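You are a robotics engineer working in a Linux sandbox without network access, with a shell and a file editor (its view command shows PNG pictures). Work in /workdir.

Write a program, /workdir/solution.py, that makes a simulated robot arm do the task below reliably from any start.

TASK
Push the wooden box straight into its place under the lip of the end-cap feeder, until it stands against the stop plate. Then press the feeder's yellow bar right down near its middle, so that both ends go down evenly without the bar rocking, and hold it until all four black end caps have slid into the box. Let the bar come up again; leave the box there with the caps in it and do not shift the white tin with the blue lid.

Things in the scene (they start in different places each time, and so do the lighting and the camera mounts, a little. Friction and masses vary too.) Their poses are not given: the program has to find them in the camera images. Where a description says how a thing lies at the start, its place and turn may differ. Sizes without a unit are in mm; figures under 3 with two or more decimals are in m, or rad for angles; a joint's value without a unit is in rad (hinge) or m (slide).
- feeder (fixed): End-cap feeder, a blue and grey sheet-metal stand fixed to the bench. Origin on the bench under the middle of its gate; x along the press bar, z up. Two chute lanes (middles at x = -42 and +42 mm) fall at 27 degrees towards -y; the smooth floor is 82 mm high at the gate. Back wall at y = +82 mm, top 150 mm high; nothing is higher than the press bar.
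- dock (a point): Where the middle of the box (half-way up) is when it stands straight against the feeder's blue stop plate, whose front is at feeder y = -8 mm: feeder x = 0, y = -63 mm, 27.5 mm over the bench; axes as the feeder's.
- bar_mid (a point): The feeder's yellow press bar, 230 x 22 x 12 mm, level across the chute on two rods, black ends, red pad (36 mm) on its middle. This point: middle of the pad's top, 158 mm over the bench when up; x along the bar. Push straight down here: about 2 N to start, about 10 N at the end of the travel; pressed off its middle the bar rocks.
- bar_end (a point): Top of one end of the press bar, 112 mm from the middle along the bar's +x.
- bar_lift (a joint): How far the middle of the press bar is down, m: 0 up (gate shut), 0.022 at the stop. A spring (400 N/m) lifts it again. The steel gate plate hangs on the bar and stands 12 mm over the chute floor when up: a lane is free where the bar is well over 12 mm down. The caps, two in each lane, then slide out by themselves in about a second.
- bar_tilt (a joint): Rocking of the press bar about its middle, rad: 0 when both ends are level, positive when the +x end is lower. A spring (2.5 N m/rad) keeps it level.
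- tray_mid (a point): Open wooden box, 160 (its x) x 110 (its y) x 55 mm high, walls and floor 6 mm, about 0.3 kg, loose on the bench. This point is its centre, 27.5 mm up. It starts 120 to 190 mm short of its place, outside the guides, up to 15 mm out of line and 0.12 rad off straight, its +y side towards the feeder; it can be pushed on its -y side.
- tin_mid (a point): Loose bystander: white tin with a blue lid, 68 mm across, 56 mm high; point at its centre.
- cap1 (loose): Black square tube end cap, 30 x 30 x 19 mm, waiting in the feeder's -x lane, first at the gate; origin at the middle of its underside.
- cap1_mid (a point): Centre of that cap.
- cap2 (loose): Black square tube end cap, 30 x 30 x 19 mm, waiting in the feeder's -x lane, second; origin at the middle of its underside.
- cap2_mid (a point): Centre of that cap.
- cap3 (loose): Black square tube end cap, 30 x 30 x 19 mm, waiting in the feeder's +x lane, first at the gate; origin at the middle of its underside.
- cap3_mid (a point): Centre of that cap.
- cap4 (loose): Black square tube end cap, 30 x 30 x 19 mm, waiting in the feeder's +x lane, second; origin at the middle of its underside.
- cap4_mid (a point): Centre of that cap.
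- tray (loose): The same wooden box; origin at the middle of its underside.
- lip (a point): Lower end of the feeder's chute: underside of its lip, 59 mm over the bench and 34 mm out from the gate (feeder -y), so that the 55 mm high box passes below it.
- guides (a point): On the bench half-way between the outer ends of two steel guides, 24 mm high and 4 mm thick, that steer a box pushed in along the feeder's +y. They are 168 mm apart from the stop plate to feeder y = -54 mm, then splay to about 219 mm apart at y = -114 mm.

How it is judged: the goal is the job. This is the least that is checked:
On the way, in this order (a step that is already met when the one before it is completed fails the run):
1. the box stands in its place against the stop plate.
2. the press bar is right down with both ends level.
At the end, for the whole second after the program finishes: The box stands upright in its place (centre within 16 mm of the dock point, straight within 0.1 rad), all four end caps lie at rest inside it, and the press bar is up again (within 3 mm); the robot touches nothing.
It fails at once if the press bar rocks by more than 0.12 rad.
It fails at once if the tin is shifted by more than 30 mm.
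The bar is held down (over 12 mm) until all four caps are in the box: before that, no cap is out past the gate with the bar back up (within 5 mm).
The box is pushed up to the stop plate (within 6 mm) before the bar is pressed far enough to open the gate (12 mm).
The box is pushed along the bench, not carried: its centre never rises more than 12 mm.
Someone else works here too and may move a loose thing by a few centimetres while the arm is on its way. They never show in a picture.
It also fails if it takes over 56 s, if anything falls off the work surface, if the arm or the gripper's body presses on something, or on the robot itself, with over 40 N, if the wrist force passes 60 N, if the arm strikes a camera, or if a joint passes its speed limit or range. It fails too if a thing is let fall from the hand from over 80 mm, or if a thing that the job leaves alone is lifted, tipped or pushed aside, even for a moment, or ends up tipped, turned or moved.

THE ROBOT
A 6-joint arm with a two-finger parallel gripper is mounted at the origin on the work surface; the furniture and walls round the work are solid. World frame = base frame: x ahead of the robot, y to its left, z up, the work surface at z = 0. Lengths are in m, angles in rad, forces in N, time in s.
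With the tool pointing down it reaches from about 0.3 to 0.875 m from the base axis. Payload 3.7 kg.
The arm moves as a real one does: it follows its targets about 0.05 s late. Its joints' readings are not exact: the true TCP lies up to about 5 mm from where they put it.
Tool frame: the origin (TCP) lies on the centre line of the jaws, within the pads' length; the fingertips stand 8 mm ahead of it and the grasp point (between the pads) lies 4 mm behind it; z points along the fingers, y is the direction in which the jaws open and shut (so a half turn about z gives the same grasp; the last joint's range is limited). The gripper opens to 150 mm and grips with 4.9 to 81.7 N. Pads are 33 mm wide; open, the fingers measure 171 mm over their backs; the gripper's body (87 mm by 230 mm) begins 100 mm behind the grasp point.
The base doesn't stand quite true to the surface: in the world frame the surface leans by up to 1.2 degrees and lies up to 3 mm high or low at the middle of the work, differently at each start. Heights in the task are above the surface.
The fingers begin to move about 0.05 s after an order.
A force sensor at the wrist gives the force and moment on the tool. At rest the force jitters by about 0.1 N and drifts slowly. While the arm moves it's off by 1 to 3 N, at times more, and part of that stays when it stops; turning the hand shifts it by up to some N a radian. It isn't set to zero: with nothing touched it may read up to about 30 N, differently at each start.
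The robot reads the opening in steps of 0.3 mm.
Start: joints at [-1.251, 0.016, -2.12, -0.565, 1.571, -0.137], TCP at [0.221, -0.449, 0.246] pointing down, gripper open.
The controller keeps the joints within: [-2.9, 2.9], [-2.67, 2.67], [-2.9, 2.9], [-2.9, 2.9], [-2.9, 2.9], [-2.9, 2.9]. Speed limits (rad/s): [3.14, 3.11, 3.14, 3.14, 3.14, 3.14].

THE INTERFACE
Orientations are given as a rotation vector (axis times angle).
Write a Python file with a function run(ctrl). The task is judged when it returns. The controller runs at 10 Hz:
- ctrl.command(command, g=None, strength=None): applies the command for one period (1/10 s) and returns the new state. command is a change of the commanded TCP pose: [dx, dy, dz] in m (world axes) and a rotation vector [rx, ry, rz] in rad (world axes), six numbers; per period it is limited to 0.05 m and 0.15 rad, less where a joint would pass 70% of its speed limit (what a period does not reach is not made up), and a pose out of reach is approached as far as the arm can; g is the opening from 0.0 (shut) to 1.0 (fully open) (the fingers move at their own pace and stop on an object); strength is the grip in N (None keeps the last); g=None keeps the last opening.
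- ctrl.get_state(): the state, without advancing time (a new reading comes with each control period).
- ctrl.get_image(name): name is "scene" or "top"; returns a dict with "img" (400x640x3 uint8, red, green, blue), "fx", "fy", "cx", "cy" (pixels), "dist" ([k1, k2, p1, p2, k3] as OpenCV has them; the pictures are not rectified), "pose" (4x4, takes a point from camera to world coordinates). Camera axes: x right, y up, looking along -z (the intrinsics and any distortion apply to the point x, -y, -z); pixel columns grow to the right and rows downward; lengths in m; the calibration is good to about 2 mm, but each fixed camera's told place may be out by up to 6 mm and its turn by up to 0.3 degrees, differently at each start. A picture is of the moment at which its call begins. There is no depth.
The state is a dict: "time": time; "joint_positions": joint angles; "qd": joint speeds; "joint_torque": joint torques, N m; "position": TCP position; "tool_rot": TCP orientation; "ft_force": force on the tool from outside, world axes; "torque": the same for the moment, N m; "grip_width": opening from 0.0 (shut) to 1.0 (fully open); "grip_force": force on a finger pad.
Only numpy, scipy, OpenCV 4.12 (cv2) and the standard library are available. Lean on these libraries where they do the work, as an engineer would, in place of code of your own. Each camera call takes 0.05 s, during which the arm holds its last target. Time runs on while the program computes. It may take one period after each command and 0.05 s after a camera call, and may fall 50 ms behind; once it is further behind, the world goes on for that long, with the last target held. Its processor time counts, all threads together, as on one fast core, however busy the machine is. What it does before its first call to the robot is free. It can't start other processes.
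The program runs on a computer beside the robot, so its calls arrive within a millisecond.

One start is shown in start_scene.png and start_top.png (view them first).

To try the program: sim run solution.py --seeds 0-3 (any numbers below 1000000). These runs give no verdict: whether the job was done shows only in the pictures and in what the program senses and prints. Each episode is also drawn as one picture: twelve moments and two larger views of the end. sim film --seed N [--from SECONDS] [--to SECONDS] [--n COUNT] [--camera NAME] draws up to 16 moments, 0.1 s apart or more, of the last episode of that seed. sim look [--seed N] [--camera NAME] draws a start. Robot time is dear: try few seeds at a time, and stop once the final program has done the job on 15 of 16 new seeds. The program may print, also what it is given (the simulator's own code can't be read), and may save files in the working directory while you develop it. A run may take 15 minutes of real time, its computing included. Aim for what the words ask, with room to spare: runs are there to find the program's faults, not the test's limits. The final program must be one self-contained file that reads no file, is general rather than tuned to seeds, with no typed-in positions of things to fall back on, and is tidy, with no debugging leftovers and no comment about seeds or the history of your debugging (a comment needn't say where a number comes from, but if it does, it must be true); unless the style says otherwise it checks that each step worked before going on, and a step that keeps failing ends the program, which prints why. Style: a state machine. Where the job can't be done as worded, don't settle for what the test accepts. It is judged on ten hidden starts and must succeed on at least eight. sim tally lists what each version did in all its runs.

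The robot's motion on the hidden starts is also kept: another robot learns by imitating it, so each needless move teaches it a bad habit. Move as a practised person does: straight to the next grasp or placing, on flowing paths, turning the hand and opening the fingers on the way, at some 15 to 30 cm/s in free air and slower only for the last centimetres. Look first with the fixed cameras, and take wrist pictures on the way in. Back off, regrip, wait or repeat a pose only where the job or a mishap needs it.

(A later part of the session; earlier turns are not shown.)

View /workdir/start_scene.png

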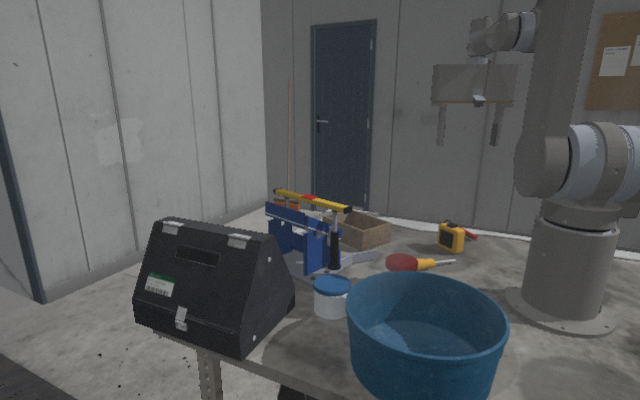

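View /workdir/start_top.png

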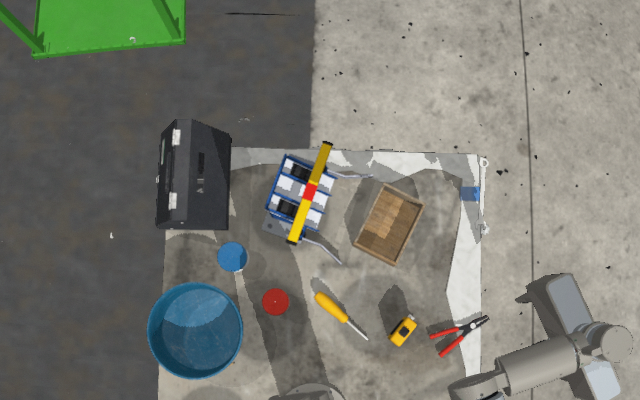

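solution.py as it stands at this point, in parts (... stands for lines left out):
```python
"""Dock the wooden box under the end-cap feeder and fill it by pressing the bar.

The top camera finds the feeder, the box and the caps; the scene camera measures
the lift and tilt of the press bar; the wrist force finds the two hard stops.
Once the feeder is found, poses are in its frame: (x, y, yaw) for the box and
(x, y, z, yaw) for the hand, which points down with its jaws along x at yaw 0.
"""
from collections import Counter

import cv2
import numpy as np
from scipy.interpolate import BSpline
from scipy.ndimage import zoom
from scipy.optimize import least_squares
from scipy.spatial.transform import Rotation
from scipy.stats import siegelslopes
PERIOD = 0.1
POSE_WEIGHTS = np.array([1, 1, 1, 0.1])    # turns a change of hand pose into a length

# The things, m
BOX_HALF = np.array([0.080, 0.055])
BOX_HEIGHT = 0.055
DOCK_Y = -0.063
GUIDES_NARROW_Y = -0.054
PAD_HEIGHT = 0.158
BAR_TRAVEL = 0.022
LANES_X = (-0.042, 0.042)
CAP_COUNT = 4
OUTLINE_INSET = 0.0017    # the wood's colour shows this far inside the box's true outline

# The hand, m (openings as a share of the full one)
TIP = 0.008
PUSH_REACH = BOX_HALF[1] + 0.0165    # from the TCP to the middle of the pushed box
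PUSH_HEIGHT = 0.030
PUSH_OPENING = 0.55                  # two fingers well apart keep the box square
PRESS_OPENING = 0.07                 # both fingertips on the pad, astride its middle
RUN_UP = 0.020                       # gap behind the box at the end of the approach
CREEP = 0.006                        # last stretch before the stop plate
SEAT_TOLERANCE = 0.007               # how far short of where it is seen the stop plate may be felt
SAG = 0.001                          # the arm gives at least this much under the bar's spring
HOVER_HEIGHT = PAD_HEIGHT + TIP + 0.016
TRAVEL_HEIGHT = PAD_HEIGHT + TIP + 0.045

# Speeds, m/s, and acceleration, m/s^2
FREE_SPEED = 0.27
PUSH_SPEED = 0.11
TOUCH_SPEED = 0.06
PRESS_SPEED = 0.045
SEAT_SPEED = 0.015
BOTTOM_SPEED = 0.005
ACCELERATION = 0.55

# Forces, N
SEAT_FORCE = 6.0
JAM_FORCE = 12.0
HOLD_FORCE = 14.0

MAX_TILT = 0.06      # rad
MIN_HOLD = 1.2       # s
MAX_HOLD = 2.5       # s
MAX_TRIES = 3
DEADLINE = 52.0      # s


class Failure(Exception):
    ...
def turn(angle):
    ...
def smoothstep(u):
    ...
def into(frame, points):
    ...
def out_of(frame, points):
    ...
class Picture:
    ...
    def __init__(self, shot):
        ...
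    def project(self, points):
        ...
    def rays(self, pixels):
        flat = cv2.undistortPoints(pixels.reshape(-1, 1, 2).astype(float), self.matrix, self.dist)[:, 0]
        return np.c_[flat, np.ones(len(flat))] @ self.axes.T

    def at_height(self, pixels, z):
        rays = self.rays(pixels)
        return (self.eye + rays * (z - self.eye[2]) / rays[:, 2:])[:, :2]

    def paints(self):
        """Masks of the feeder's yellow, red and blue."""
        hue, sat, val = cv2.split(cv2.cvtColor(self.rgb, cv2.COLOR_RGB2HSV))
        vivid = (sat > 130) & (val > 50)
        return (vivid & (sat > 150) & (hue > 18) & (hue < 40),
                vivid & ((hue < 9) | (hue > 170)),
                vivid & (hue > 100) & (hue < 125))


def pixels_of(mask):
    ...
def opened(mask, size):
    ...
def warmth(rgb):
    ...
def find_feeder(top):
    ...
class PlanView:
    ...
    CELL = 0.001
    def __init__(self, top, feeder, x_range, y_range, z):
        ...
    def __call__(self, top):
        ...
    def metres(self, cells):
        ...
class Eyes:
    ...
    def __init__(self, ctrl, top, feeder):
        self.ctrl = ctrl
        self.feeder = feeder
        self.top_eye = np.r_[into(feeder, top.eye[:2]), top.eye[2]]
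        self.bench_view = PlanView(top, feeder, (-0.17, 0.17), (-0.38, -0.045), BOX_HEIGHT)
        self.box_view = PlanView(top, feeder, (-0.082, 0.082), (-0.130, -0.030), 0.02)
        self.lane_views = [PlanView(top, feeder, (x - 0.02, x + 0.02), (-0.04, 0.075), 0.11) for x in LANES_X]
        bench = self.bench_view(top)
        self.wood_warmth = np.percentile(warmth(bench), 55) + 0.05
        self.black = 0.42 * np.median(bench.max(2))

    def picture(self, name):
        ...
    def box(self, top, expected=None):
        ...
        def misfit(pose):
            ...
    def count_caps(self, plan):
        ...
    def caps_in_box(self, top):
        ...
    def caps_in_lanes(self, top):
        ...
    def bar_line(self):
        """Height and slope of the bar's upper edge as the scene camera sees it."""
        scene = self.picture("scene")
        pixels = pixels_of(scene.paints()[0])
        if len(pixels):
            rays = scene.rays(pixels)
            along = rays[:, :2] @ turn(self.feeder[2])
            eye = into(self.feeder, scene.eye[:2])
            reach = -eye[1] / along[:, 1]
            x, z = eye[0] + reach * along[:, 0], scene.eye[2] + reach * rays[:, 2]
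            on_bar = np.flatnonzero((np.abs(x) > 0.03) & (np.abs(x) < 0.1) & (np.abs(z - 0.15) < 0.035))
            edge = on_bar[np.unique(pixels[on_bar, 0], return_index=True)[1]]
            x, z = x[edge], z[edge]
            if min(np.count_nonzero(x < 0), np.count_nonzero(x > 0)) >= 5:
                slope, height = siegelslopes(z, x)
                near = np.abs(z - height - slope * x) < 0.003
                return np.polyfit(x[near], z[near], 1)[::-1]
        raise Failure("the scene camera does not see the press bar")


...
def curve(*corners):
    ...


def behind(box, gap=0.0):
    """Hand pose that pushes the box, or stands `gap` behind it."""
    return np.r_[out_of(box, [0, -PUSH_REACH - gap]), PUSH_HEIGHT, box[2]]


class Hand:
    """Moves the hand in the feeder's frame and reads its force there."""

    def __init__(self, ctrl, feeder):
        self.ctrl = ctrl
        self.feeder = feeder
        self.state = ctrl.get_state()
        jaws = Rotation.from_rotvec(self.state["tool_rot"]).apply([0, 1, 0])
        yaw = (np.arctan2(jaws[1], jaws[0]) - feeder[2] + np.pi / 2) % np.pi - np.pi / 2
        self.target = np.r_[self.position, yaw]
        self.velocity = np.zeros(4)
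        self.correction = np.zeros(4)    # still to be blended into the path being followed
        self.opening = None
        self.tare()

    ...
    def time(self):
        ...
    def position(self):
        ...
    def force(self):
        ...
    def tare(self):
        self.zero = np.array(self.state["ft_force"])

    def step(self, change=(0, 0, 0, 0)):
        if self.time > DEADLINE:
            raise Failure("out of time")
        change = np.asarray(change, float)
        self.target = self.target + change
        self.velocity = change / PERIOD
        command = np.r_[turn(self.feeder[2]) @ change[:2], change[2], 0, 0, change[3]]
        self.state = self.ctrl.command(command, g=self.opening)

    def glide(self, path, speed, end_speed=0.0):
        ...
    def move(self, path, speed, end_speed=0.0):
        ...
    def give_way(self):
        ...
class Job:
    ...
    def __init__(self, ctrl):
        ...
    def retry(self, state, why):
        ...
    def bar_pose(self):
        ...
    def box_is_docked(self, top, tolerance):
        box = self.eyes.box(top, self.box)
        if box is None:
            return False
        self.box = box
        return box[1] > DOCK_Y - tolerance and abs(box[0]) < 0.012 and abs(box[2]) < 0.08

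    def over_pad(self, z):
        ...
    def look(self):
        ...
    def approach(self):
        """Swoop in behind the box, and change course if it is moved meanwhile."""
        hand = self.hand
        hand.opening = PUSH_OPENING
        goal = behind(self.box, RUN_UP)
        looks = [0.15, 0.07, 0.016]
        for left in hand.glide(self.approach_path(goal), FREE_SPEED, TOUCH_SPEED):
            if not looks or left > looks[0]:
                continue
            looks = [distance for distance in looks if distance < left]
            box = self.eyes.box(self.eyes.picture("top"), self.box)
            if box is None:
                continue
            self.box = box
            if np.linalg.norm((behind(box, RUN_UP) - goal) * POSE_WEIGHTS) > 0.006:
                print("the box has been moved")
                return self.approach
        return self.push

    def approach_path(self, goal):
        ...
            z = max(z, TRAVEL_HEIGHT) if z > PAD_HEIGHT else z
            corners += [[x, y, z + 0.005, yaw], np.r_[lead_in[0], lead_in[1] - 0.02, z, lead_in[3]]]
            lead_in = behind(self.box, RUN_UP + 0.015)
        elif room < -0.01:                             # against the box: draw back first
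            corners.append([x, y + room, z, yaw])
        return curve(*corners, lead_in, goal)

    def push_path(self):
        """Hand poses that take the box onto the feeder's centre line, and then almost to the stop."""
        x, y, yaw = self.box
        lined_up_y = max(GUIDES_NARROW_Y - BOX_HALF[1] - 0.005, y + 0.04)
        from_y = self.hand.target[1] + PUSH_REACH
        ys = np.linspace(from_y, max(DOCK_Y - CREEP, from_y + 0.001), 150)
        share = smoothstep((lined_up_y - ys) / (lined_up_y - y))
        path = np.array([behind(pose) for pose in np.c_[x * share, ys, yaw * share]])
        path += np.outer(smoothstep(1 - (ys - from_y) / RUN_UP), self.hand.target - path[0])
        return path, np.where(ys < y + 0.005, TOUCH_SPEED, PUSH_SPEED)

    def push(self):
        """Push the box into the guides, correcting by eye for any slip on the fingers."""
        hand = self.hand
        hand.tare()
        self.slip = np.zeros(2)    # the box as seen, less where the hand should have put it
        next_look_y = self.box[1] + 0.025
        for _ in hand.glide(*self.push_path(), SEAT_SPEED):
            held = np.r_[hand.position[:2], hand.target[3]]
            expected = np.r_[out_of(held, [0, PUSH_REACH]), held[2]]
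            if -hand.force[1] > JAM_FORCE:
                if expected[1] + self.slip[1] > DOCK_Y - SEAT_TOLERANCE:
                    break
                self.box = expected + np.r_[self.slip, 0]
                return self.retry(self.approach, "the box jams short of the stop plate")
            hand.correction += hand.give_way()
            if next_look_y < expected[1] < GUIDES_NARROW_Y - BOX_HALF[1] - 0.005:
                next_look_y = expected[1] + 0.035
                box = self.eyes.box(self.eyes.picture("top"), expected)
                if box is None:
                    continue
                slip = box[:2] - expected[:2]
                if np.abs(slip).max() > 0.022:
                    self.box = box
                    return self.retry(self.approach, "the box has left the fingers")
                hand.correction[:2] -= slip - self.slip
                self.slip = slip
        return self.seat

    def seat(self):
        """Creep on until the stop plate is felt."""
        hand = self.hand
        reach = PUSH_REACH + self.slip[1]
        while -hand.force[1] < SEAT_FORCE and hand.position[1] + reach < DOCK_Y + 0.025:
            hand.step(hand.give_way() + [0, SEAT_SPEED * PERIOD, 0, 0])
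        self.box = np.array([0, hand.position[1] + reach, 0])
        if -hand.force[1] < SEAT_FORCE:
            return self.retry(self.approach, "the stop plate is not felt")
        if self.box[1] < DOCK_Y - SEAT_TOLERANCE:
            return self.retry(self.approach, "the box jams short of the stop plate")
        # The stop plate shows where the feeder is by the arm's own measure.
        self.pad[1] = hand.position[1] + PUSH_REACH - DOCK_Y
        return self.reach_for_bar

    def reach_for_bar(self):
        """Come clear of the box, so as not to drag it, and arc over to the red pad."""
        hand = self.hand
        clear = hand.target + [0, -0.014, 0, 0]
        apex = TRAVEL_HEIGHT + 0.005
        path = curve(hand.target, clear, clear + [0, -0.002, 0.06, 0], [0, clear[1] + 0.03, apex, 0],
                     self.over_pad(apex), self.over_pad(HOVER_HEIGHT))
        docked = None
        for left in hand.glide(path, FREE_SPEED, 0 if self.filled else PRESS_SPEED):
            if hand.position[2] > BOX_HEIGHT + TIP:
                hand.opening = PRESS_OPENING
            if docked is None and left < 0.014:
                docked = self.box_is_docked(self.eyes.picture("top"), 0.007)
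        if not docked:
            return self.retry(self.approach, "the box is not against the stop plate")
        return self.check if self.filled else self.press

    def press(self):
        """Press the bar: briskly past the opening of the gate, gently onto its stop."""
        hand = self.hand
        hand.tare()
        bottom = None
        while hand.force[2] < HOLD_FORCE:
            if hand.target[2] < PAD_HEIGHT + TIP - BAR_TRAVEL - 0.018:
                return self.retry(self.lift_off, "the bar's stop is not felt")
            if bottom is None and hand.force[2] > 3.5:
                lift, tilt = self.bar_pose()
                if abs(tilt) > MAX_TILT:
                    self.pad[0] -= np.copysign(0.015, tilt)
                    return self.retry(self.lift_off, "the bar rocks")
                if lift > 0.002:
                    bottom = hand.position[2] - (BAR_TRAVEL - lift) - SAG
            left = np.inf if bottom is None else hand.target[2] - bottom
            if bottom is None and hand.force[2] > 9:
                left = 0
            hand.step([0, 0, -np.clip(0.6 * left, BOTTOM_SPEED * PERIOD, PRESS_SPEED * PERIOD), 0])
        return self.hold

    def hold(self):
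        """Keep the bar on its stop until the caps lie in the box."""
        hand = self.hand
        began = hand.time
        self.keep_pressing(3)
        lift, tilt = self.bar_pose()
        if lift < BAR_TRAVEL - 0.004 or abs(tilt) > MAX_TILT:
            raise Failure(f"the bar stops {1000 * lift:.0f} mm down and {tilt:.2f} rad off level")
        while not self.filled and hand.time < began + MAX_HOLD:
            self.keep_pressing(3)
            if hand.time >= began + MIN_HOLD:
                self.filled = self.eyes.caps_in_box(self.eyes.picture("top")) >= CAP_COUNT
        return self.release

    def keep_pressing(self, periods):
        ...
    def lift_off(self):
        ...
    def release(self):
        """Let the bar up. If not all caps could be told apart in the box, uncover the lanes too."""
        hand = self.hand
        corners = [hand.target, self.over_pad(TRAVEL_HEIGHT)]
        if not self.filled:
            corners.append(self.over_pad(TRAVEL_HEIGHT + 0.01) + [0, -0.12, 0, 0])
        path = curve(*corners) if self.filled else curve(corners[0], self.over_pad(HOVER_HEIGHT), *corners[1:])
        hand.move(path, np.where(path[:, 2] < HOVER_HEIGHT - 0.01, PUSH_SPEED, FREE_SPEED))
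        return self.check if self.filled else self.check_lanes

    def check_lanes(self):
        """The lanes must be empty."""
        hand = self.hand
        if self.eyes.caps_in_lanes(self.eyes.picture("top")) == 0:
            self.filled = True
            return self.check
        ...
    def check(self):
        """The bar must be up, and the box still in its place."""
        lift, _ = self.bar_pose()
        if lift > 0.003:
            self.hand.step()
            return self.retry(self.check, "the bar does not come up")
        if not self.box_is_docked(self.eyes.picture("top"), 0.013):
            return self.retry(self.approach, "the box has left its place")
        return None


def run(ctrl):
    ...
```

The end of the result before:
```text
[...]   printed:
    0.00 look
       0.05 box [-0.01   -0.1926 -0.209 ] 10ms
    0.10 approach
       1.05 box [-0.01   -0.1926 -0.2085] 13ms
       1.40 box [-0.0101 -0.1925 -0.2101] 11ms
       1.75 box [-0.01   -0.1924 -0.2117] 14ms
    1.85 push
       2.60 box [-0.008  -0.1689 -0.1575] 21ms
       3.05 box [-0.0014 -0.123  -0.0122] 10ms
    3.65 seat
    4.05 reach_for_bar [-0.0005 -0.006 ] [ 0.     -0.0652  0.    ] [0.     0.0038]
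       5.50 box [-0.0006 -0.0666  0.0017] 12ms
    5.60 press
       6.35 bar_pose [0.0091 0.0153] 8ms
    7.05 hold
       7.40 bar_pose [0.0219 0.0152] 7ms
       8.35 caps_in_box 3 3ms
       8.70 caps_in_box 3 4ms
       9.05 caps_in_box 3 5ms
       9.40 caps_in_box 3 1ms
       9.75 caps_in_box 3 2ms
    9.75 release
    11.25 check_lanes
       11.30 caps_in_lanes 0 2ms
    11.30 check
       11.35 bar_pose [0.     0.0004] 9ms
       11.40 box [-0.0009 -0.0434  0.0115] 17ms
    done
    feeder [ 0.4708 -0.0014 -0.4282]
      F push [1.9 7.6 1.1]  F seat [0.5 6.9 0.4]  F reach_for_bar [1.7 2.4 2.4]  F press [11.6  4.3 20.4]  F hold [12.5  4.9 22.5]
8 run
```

```bash
cd /workdir; cat > t3.py <<'E'
from solution import *
import pickle,glob
np.set_printoptions(precision=1,suppress=True,linewidth=200)
rows=[]
for fn in('0.5000','0.4597','0.5102','0.4987'):
    L=pickle.load(open(f'data/r{fn}.pkl','rb')); r=[]
    for t,n,st,d in L['img']:
        if n=='scene':
            p=Picture(d); u,v=p.project(np.r_[L['feeder'][:2],.15][None])[0].astype(int)
            a=p.rgb[v-25:v+25,u-55:u+55,::-1]; m=p.paints()[0][v-25:v+25,u-55:u+55]
            b=a.copy(); b[m]=(255,0,255)
            r.append(cv2.resize(np.vstack([a,b]),None,fx=4,fy=4,interpolation=0))
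    r+=[r[0]*0]*4; rows.append(np.hstack(r[:4]))
    if fn=='0.5000':
        for s in L['steps']:
            if s[1] in('press','hold'): print(s[0],s[2]*1000,s[3]*1000,s[4])
cv2.imwrite('m.png',np.vstack(rows))
ims=[]
for fn in sorted(glob.glob('data/r*.pkl')):
    L=pickle.load(open(fn,'rb')); H=[d for t,n,st,d in L['img'] if n=='top' and st=='hold']
    if not H: continue
    e=Eyes(None,Picture(L['img'][0][3]),L['feeder']); a=e.box_view(Picture(H[0])); 
    bl=(a.max(2) < e.black) & (warmth(a) < e.wood_warmth - 0.03); b=a.copy(); b[bl]=(255,0,255)
    print(fn,e.black,e.wood_warmth,e.caps_in_box(Picture(H[0])))
    ims.append(cv2.resize(np.vstack([a,b])[...,::-1],None,fx=2.5,fy=2.5))
ims+=[ims[0]*0]*4
cv2.imwrite('m2.png',np.vstack([np.hstack(ims[i:i+4]) for i in (0,4,8)]))
E
python3 t3.py
```

View /workdir/m.png

View /workdir/m2.png

```text
6.0 [ -0.    1.1 180.5   0. ] [  0.3   0.7 183.7] [ 0.4  0.  -1.7]
6.1 [ -0.    1.1 176.    0. ] [  0.1   0.6 178.7] [-0.   0.5 -1.3]
6.2 [ -0.    1.1 171.5   0. ] [  0.3   0.6 174.4] [-0.1  0.  -1.2]
6.3 [ -0.    1.1 167.    0. ] [  0.3   0.6 169.7] [-0.4  0.3 -1.5]
6.4 [ -0.    1.1 162.5   0. ] [  0.3   0.7 165.2] [-1.9  0.1  1.3]
6.5 [ -0.    1.1 158.    0. ] [  0.3   0.8 160.7] [-1.7 -0.3  2.9]
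6.6 [ -0.    1.1 153.5   0. ] [  0.4   0.8 156.2] [-3.4  0.   4.7]
6.75 [ -0.    1.1 149.    0. ] [  0.6   0.9 152.1] [-5.1 -0.6  7. ]
6.85 [ -0.    1.1 144.5   0. ] [  0.8   1.  148. ] [-4.2  1.1  7.8]
6.95 [ -0.    1.1 140.8   0. ] [  1.3   1.1 144.2] [-26.    0.   44.2]
data/r0.4597.pkl 54.6 0.12246376 4
data/r0.4687.pkl 64.67999999999999 0.13724832 4
data/r0.4695.pkl 62.58 0.122340426 4
data/r0.4708.pkl 51.66 0.12359308 3
data/r0.4888.pkl 70.98 0.16284047 4
data/r0.4929.pkl 58.379999999999995 0.11382979 0
data/r0.4987.pkl 70.14 0.12749077 4
data/r0.5071.pkl 60.059999999999995 0.13333334 4
data/r0.5102.pkl 68.46 0.12692308 4
data/r0.5108.pkl 62.16 0.117796615 4
data/r0.5159.pkl 61.739999999999995 0.15344828 4
```

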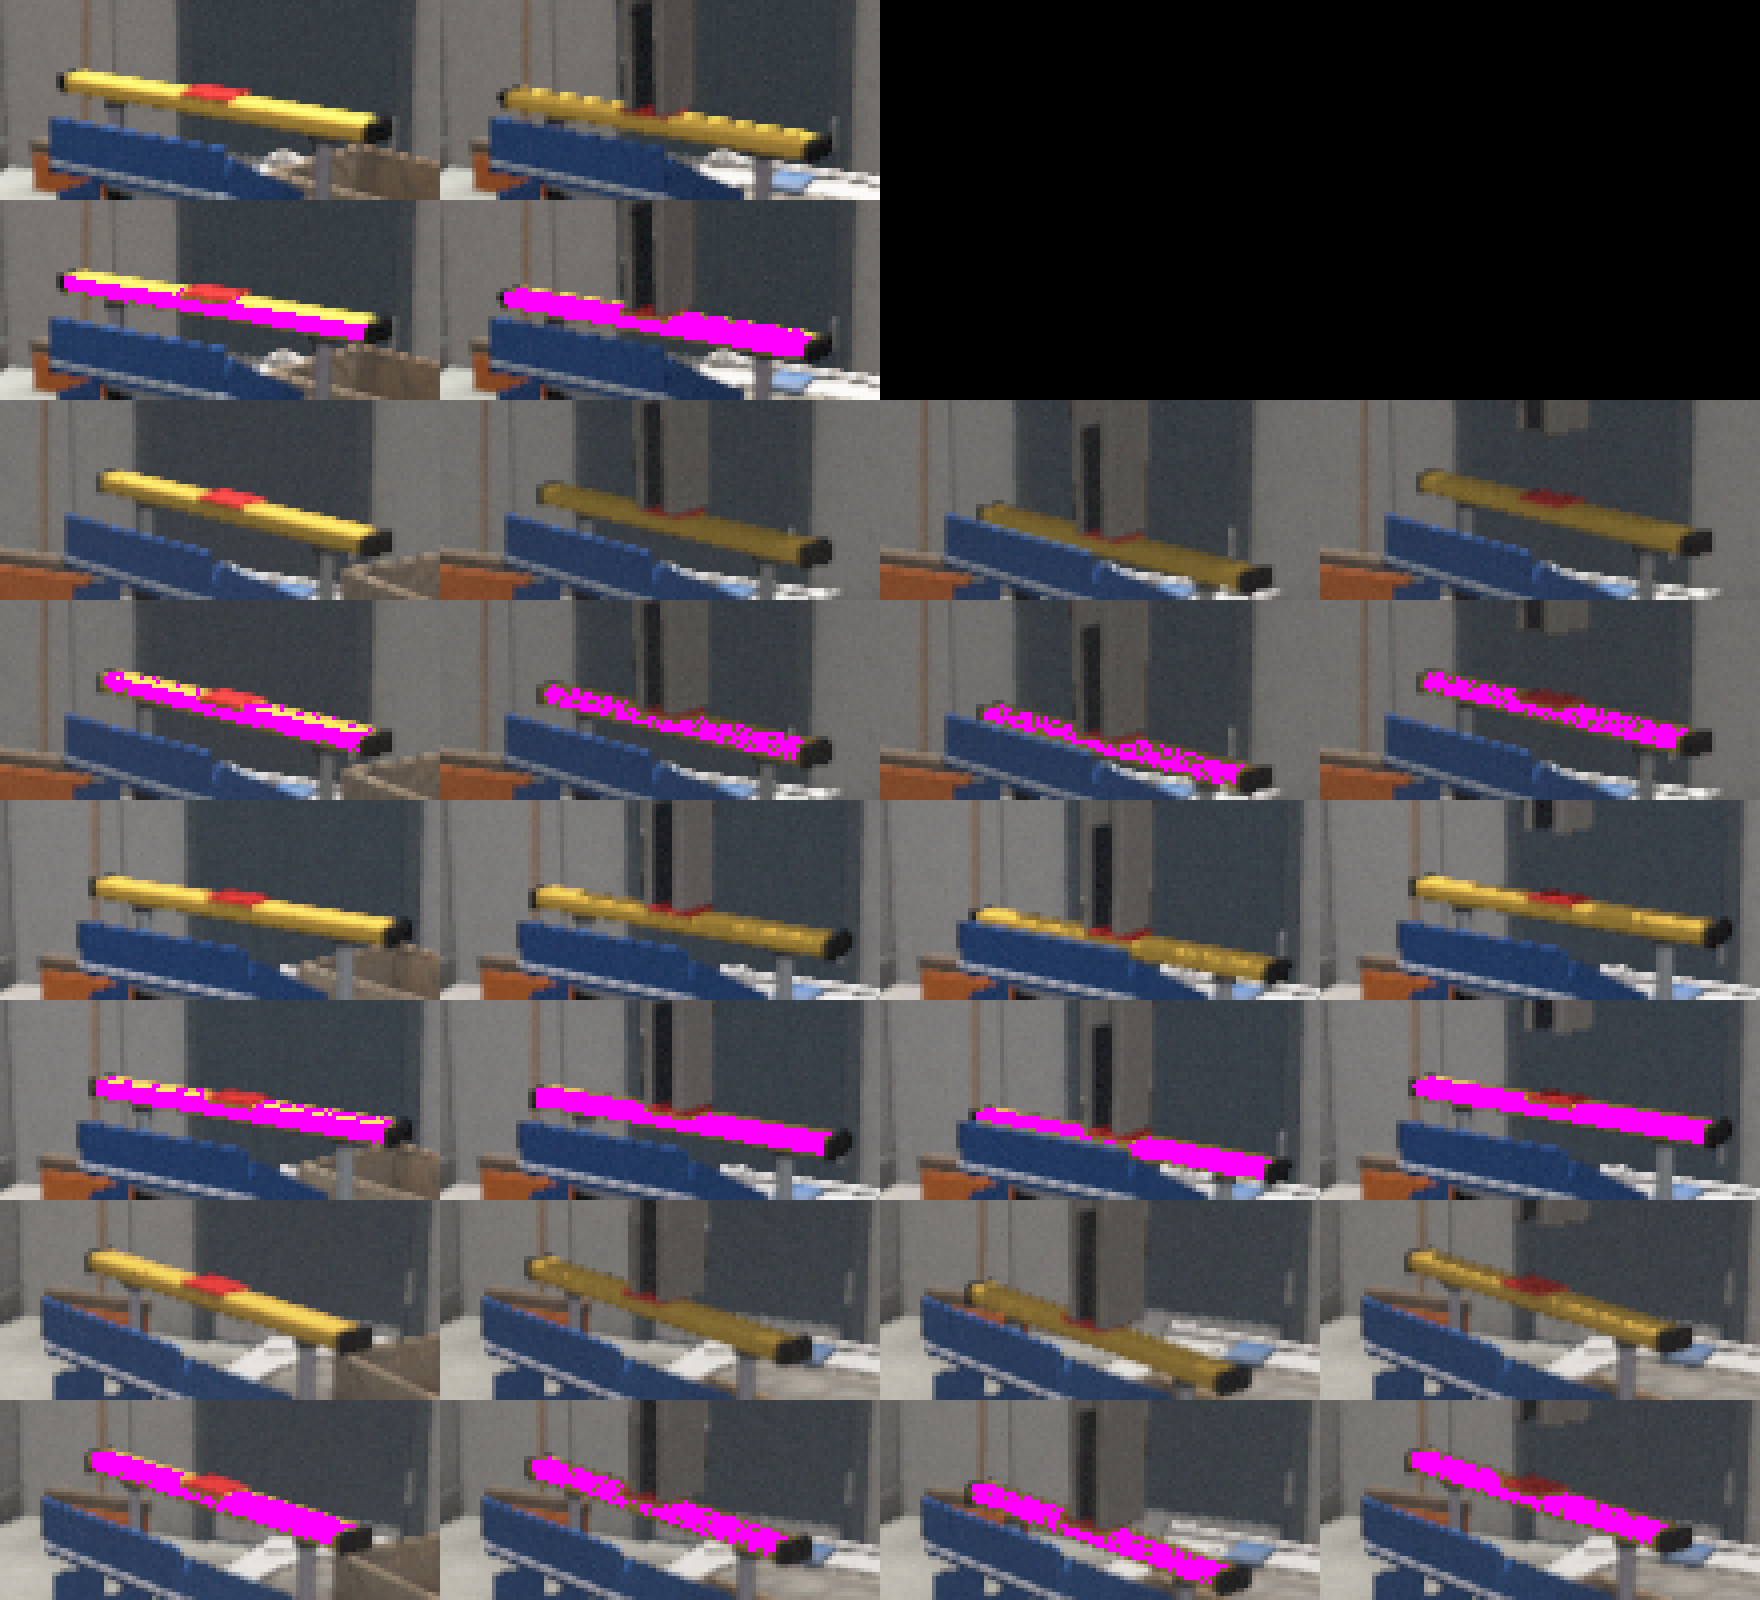

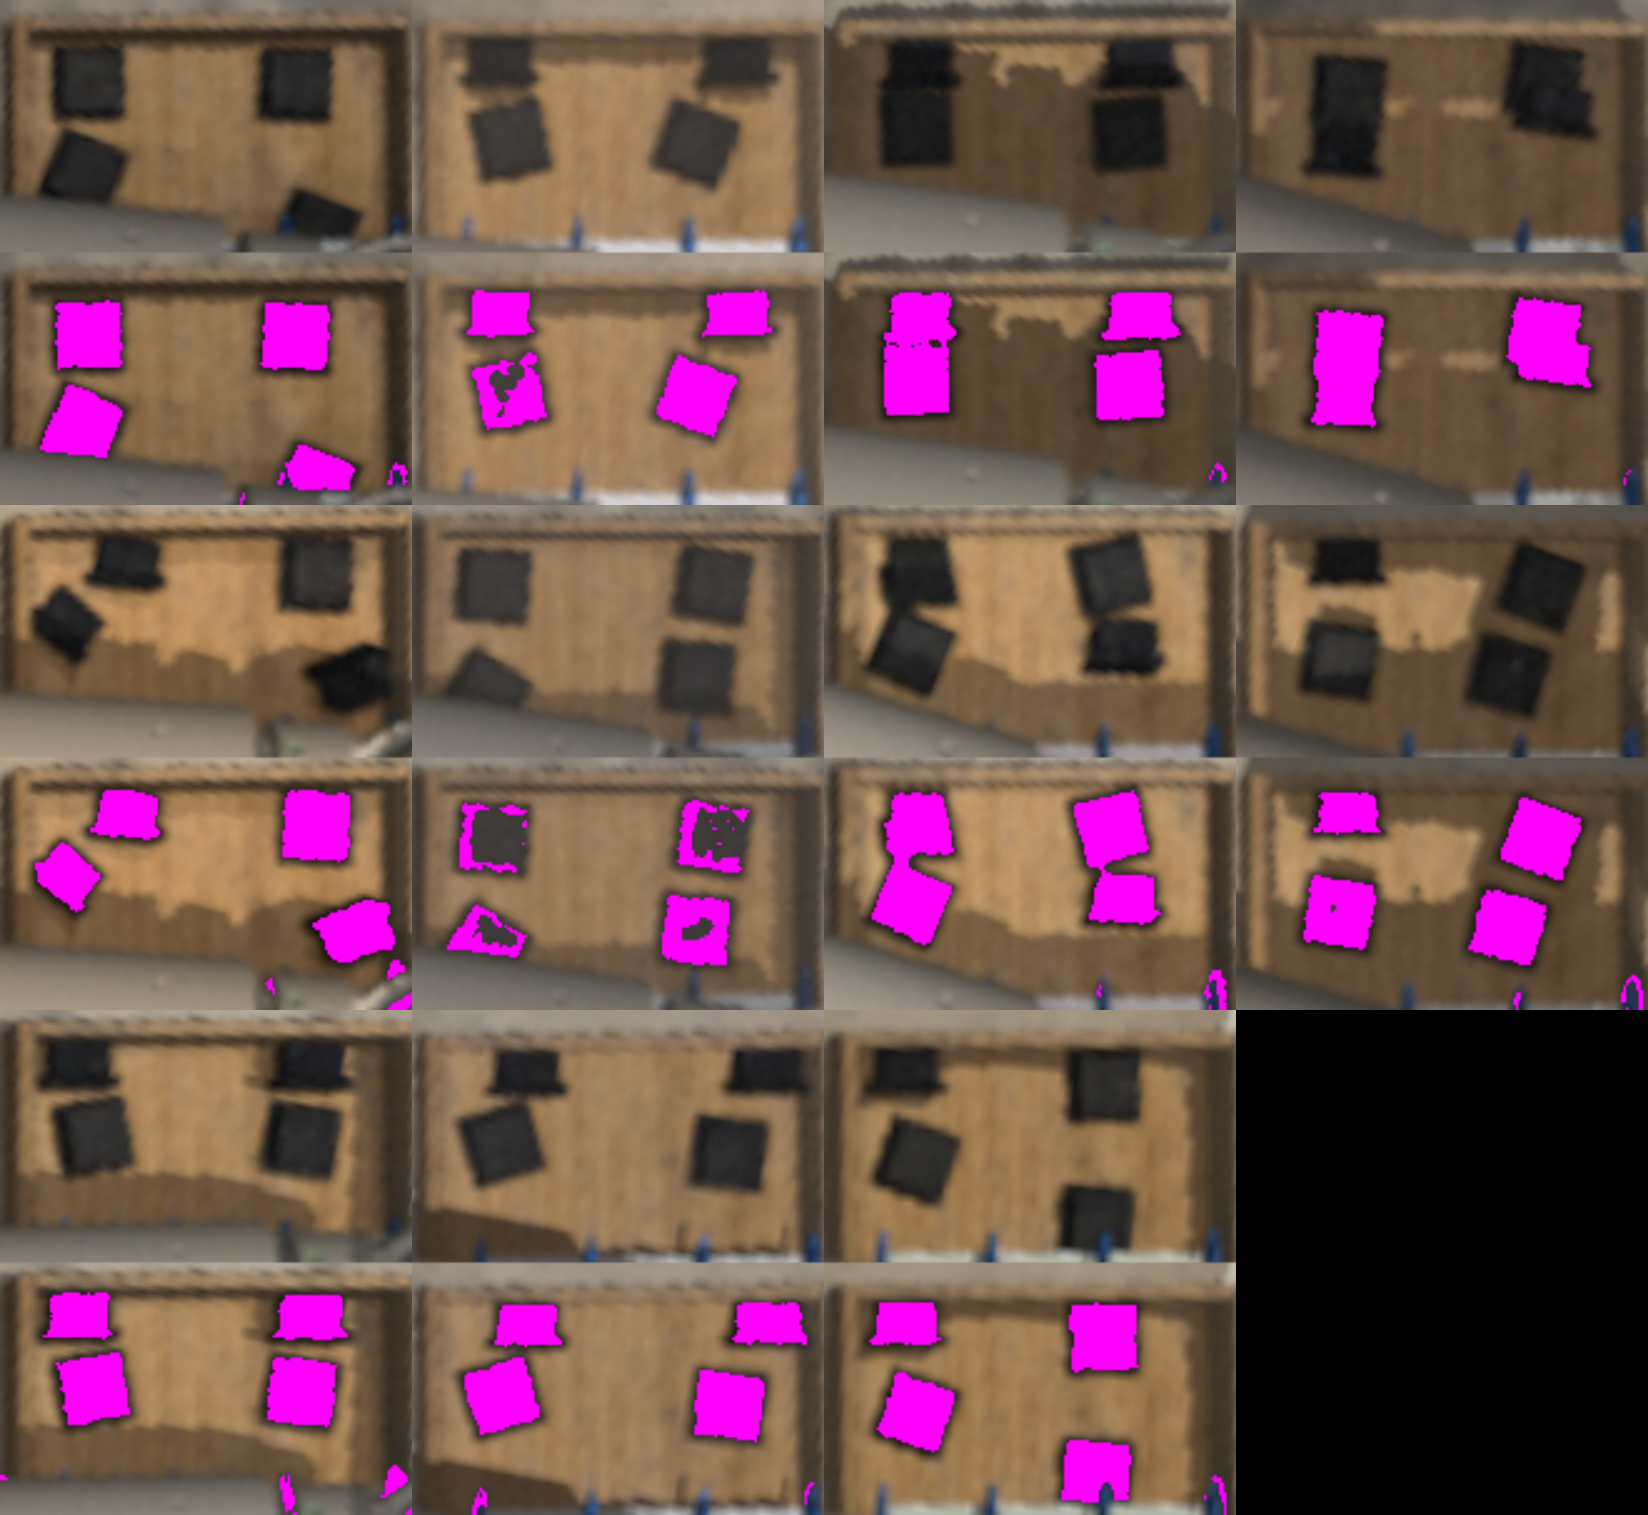

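```bash
cd /workdir; python3 - <<'E'
s=open('solution.py').read()
def rep(a,b):
    global s
    assert s.count(a)==1,(a,s.count(a))
    s=s.replace(a,b)
rep("from collections import Counter","from collections import Counter, deque")
rep('''    def paints(self):
        """Masks of the feeder's yellow, red and blue."""''','''    def paints(self, least_yellow=150):
        """Masks of the feeder's yellow (from the given saturation on), red and blue."""''')
rep("return (vivid & (sat > 150) & (hue > 18) & (hue < 40),","return ((sat > least_yellow) & (val > 50) & (hue > 18) & (hue < 40),")
rep("pixels = pixels_of(scene.paints()[0])","pixels = pixels_of(opened(scene.paints(least_yellow=90)[0], 2))    # glare pales the bar's top")
s=s.replace("pixels_of(opened(scene.paints(least_yellow=90)[0], 2))","pixels_of(scene.paints(least_yellow=90)[0])")
rep("self.black = 0.42 *","self.black = 0.53 *")
rep('''        self.opening = None
        self.tare()''','''        self.opening = None
        self.readings = deque([self.state["ft_force"]], maxlen=5)
        self.tare()''')
rep('''self.zero = np.array(self.state["ft_force"])''','''self.zero = np.median(self.readings, axis=0)''')
rep('''g=self.opening)
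''','''g=self.opening)
        self.readings.append(self.state["ft_force"])
''')
rep('''GUIDES_NARROW_Y = -0.054
''','''BOX_WALL = 0.006
GUIDES_NARROW_Y = -0.054
GUIDES_MOUTH = np.array([0.109, -0.114])
''')
rep('''BAR_TRAVEL = 0.022
''','''BAR_TRAVEL = 0.022
BAR_PRELOAD = 2.0     # N
BAR_SPRING = 400.0    # N/m
''')
rep("SAG = 0.001 ","SAG = 0.0015")
rep("CREEP = 0.006","CREEP = 0.007"); rep("SEAT_TOLERANCE = 0.007","SEAT_TOLERANCE = 0.008")
rep("PRESS_OPENING =","PUSH_HALF_SPAN = 0.052               # over the backs of the fingers at that opening\nPRESS_OPENING =")
rep("RUN_UP = 0.020 ","LINED_UP_Y = GUIDES_NARROW_Y - BOX_HALF[1] - 0.005    # where the box is to be on the centre line\nRUN_UP = 0.020 ")
rep('''class Hand:''','''def route(box, ys):
    """Poses of the box at the given ys as it is steered onto the feeder's centre line."""
    x, y, yaw = box
    lined_up_y = max(LINED_UP_Y, y + 0.04)
    share = smoothstep((lined_up_y - ys) / (lined_up_y - y))
    return np.c_[x * share, ys, yaw * share]


def can_be_steered(box):
    """Whether a push from behind gets the box between the ends of the guides."""
    if abs(box[0]) > 0.45 * max(LINED_UP_Y - box[1], 0.04):
        return False
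    front = np.concatenate([out_of(pose, BOX_HALF * [[-1, 1], [1, 1]])
                            for pose in route(box, np.linspace(box[1], DOCK_Y, 60))])
    return bool(np.all(np.abs(front[front[:, 1] > GUIDES_MOUTH[1] - 0.003, 0]) < GUIDES_MOUTH[0] - 0.005))


class Hand:''')
a=s.index("        x, y, yaw = self.box\n        lined_up_y"); b=s.index("        path += np.outer")
s=s[:a]+'''        from_y = self.hand.target[1] + PUSH_REACH
        ys = np.linspace(from_y, max(DOCK_Y - CREEP, from_y + 0.001), 150)
        path = np.array([behind(pose) for pose in route(self.box, ys)])
'''+s[b:]
rep("np.where(ys < y + 0.005,","np.where(ys < self.box[1] + 0.005,")
rep("expected[1] < GUIDES_NARROW_Y - BOX_HALF[1] - 0.005:","expected[1] < LINED_UP_Y:")
rep('''        hand.opening = PUSH_OPENING
''','''        hand.opening = PUSH_OPENING
        if not can_be_steered(self.box):
            return self.retry(self.centre_box, "the box is too far out of line for the guides")
''')
rep('''    def push_path(self):''','''    def centre_box(self):
        """Slide a box that is far out of line sideways, with a finger against the inside of its wall."""
        hand = self.hand
        above = np.array([0, 0, BOX_HEIGHT + TIP + 0.03 - PUSH_HEIGHT, 0])
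        inside = np.r_[self.box[:2], PUSH_HEIGHT, self.box[2]]
        risen = np.r_[hand.target[:2], max(hand.target[2], (inside + above)[2] + 0.02), hand.target[3]]
        for left in hand.glide(curve(hand.target, risen + [0, 0, 0.002, 0], inside + above * 1.3, inside + above),
                               FREE_SPEED, TOUCH_SPEED):
            pass
        hand.tare()
        play = BOX_HALF[0] - BOX_WALL - PUSH_HALF_SPAN
        centred = np.r_[-np.copysign(play, inside[0]), inside[1:3], 0]
        for _ in hand.glide(curve(hand.target, inside), TOUCH_SPEED):
            if hand.force[2] > JAM_FORCE:
                break
        else:
            for _ in hand.glide(curve(hand.target, centred), TOUCH_SPEED):
                if np.linalg.norm(hand.force) > JAM_FORCE:
                    break
            else:
                self.box = np.array([0, self.box[1], 0])
        free = hand.target + [np.copysign(0.01, inside[0]), 0, 0, 0]
        hand.move(curve(hand.target, free, free + [0, 0, 0.02, 0], free + above), FREE_SPEED)
        return self.approach

    def push_path(self):''')
rep('''        for left in hand.glide(curve(hand.target, risen + [0, 0, 0.002, 0], inside + above * 1.3, inside + above),
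                               FREE_SPEED, TOUCH_SPEED):
            pass
''','''        hand.move(curve(hand.target, risen + [0, 0, 0.002, 0], inside + 1.3 * above, inside + above),
                  FREE_SPEED, TOUCH_SPEED)
''')
rep("return box[1] > DOCK_Y - tolerance","return box[1] > self.seated_y - tolerance")
rep('''        # The stop plate shows''','''        self.seated_y = min(self.box[1], DOCK_Y)
        # The stop plate shows''')
rep('''"top"), 0.007)''','''"top"), 0.006)''')
a=s.index("            if bottom is None and hand.force[2] > 3.5"); b=s.index("        return self.hold")
s=s[:a]+'''            if bottom is None and hand.force[2] > BAR_PRELOAD + 1.5:
                lift, tilt = self.bar_pose()
                if abs(tilt) > MAX_TILT:
                    self.pad[0] -= np.copysign(0.015, tilt)
                    return self.retry(self.lift_off, "the bar rocks")
                bottom = hand.position[2] - (BAR_TRAVEL - lift)
            # Slow down for the stop by the camera's measure or the spring's, whichever says it is nearer.
            felt = hand.position[2] - BAR_TRAVEL + (hand.force[2] - BAR_PRELOAD - 0.5) / BAR_SPRING
            left = hand.target[2] + SAG - (felt if bottom is None else max(felt, bottom))
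            hand.step([0, 0, -np.clip(0.45 * left, BOTTOM_SPEED * PERIOD, PRESS_SPEED * PERIOD), 0])
'''+s[b:]
rep('''        while not self.filled and hand.time < began + MAX_HOLD:
            self.keep_pressing(3)
            if hand.time >= began + MIN_HOLD:
                self.filled = self.eyes.caps_in_box(self.eyes.picture("top")) >= CAP_COUNT
        return self.release
''','''        while hand.time < began + MIN_HOLD:
            self.keep_pressing(1)
        while True:
            top = self.eyes.picture("top")
            self.filled = self.eyes.caps_in_box(top) >= CAP_COUNT
            if self.filled or hand.time > began + MAX_HOLD:
                self.in_place = self.box_is_docked(top, 0.011)
                return self.release
            self.keep_pressing(3)
''')
rep('''        if not self.box_is_docked(self.eyes.picture("top"), 0.013):''','''        if not self.in_place:''')
rep('''        return self.check if self.filled else self.press
''','''        self.in_place = True
        return self.check if self.filled else self.press
''')
rep("MIN_HOLD = 1.2","MIN_HOLD = 1.0")
open('solution.py','w').write(s)
E
cat > t4.py <<'E'
from solution import *
import pickle,glob
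np.set_printoptions(precision=4,suppress=True,linewidth=220)
for fn in sorted(glob.glob('data/r*.pkl')):
    L=pickle.load(open(fn,'rb'))
    class C:
        def get_image(s,n): return cur
    e=Eyes(C(),Picture(L['img'][0][3]),L['feeder']); o=[]; rest=None; c=[]
    S=L['steps']
    for t,n,st,cur in L['img']:
        if n=='scene':
            b=e.bar_line()
            if rest is None: rest=b
            else:
                z=min(S,key=lambda s:abs(s[0]-t))[3][2]; r=rest-b
                o.append('%s %.1f %.3f (%.1f)'%(st,r[0]*1e3,r[1],1e3*(z+r[0]-.022)) )
        elif st in('reach_for_bar','hold','look','check_lanes'): c.append((st[0],e.caps_in_box(Picture(cur)),e.caps_in_lanes(Picture(cur))))
    print(fn,o,'\n    ',c,can_be_steered(e.box(Picture(L['img'][0][3]))))
L=pickle.load(open('data/r0.4708.pkl','rb'))
for s in L['steps']:
    if 2.9<s[0]<4.2: print(s)
for x in(.015,.025,.035,.045):
    print(x,[[can_be_steered(np.array([x,y,a])) for a in(-.25,0,.25)] for y in(-.15,-.183,-.22,-.25)])
E
python3 t4.py
```

```text
data/r0.4597.pkl ['press 8.4 0.012 (147.6)', 'hold 23.0 0.008 (147.0)', 'check 1.1 0.002 (188.6)'] 
     [('l', 0, 4), ('r', 0, 1), ('h', 4, 0)] True
data/r0.4687.pkl ['press 9.5 0.004 (148.3)', 'hold 22.0 -0.008 (147.6)', 'check 0.1 0.001 (187.2)'] 
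     [('l', 0, 3), ('r', 0, 1), ('h', 4, 0)] True
data/r0.4695.pkl ['press 4.6 0.013 (149.2)', 'hold 22.5 0.005 (148.2)', 'check 0.6 0.003 (187.8)'] 
     [('l', 0, 4), ('r', 0, 1), ('h', 4, 0)] True
data/r0.4708.pkl ['press 8.8 0.007 (143.0)', 'hold 22.4 0.007 (143.3)', 'check -0.1 -0.001 (198.7)'] 
     [('l', 0, 4), ('r', 0, 0), ('h', 3, 0), ('h', 3, 0), ('h', 3, 0), ('h', 3, 0), ('h', 3, 0), ('c', 1, 0)] True
data/r0.4888.pkl ['press 10.6 0.006 (149.0)', 'hold 24.8 0.008 (148.4)', 'check 3.2 0.001 (189.9)'] 
     [('l', 0, 2), ('r', 0, 1), ('h', 4, 0)] True
data/r0.4929.pkl ['press 9.5 -0.006 (148.2)', 'hold 22.5 -0.008 (148.4)', 'check 0.1 -0.001 (199.1)', 'check 0.4 0.001 (162.5)'] 
     [('l', 0, 3), ('r', 0, 1), ('h', 4, 0), ('h', 4, 0), ('h', 4, 0), ('h', 4, 0), ('h', 4, 0), ('c', 4, 0), ('r', 3, 0)] True
data/r0.4987.pkl ['press 7.1 -0.000 (150.4)', 'hold 23.7 -0.005 (150.2)', 'check 1.3 0.014 (188.6)'] 
     [('l', 0, 4), ('r', 0, 0), ('h', 4, 0)] True
data/r0.5000.pkl ['press 10.6 0.006 (144.9)'] 
     [('l', 0, 4), ('r', 0, 0)] True
data/r0.5071.pkl ['press 1.4 0.010 (146.3)', 'press 4.7 0.009 (145.6)', 'hold 22.8 0.000 (146.0)', 'check 0.3 0.002 (187.9)'] 
     [('l', 0, 4), ('r', 0, 0), ('r', 0, 0), ('h', 4, 0)] True
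data/r0.5102.pkl ['press 7.0 -0.000 (145.5)', 'hold 22.2 0.001 (145.2)', 'check 0.2 0.000 (187.2)'] 
     [('l', 0, 4), ('r', 0, 1), ('h', 4, 0)] True
data/r0.5108.pkl ['press 6.3 0.021 (146.5)', 'hold 24.2 0.021 (146.6)', 'check 1.7 0.001 (188.9)'] 
     [('l', 0, 3), ('r', 0, 1), ('h', 4, 1)] True
data/r0.5159.pkl ['press 6.1 -0.009 (146.1)', 'hold 22.5 -0.006 (145.5)', 'check 0.0 0.001 (187.2)'] 
     [('l', 0, 4), ('r', 0, 0), ('h', 4, 0)] True
(3.0, 'push', array([-0.0005, -0.1838,  0.03  , -0.0022]), array([-0.0011, -0.1885,  0.0302]), array([-0.3503,  0.8274, -0.7114]))
(3.15, 'push', array([ 0.0005, -0.1732,  0.03  , -0.    ]), array([ 0.0002, -0.1782,  0.0302]), array([-0.937 , -1.0346,  1.0539]))
(3.25, 'push', array([ 0.0005, -0.1622,  0.03  , -0.    ]), array([ 0.0007, -0.1677,  0.0301]), array([ 0.3818, -0.1826, -0.6   ]))
(3.35, 'push', array([ 0.0005, -0.1512,  0.03  , -0.    ]), array([ 0.0005, -0.1563,  0.0301]), array([-0.7734, -0.032 ,  0.0998]))
(3.45, 'push', array([ 0.0005, -0.1402,  0.03  , -0.    ]), array([ 0.0005, -0.1451,  0.0301]), array([0.3916, 0.1805, 0.3923]))
(3.55, 'push', array([ 0.0005, -0.1381,  0.03  , -0.    ]), array([ 0.0005, -0.1377,  0.0301]), array([-0.5927,  0.7038, -0.0677]))
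(3.65, 'push', array([ 0.0005, -0.1345,  0.03  , -0.    ]), array([ 0.0005, -0.136 ,  0.0301]), array([-0.706 , -0.1066,  0.7717]))
(3.75, 'seat', array([ 0.0005, -0.133 ,  0.03  , -0.    ]), array([ 0.0006, -0.1337,  0.0301]), array([-0.5051,  0.4713, -0.2419]))
(3.85, 'seat', array([ 0.0005, -0.1315,  0.03  , -0.    ]), array([ 0.0006, -0.1324,  0.0301]), array([-0.0173,  0.197 ,  0.2017]))
(3.95, 'seat', array([ 0.0005, -0.13  ,  0.03  , -0.    ]), array([ 0.0006, -0.131 ,  0.0301]), array([-0.4944,  0.4413, -0.2639]))
(4.05, 'seat', array([ 0.0005, -0.1285,  0.03  , -0.    ]), array([ 0.0007, -0.1307,  0.0302]), array([ 0.176 , -6.9314, -0.4178]))
(4.15, 'reach_for_bar', array([ 0.0005, -0.1338,  0.0313, -0.    ]), array([ 0.0008, -0.1309,  0.0306]), array([-0.5697,  1.2486, -0.8737]))
0.015 [[False, True, True], [True, True, True], [True, True, True], [True, True, True]]
0.025 [[False, False, False], [False, True, True], [True, True, True], [True, True, True]]
0.035 [[False, False, False], [False, False, False], [True, True, True], [True, True, True]]
0.045 [[False, False, False], [False, False, False], [False, False, True], [True, True, True]]
```

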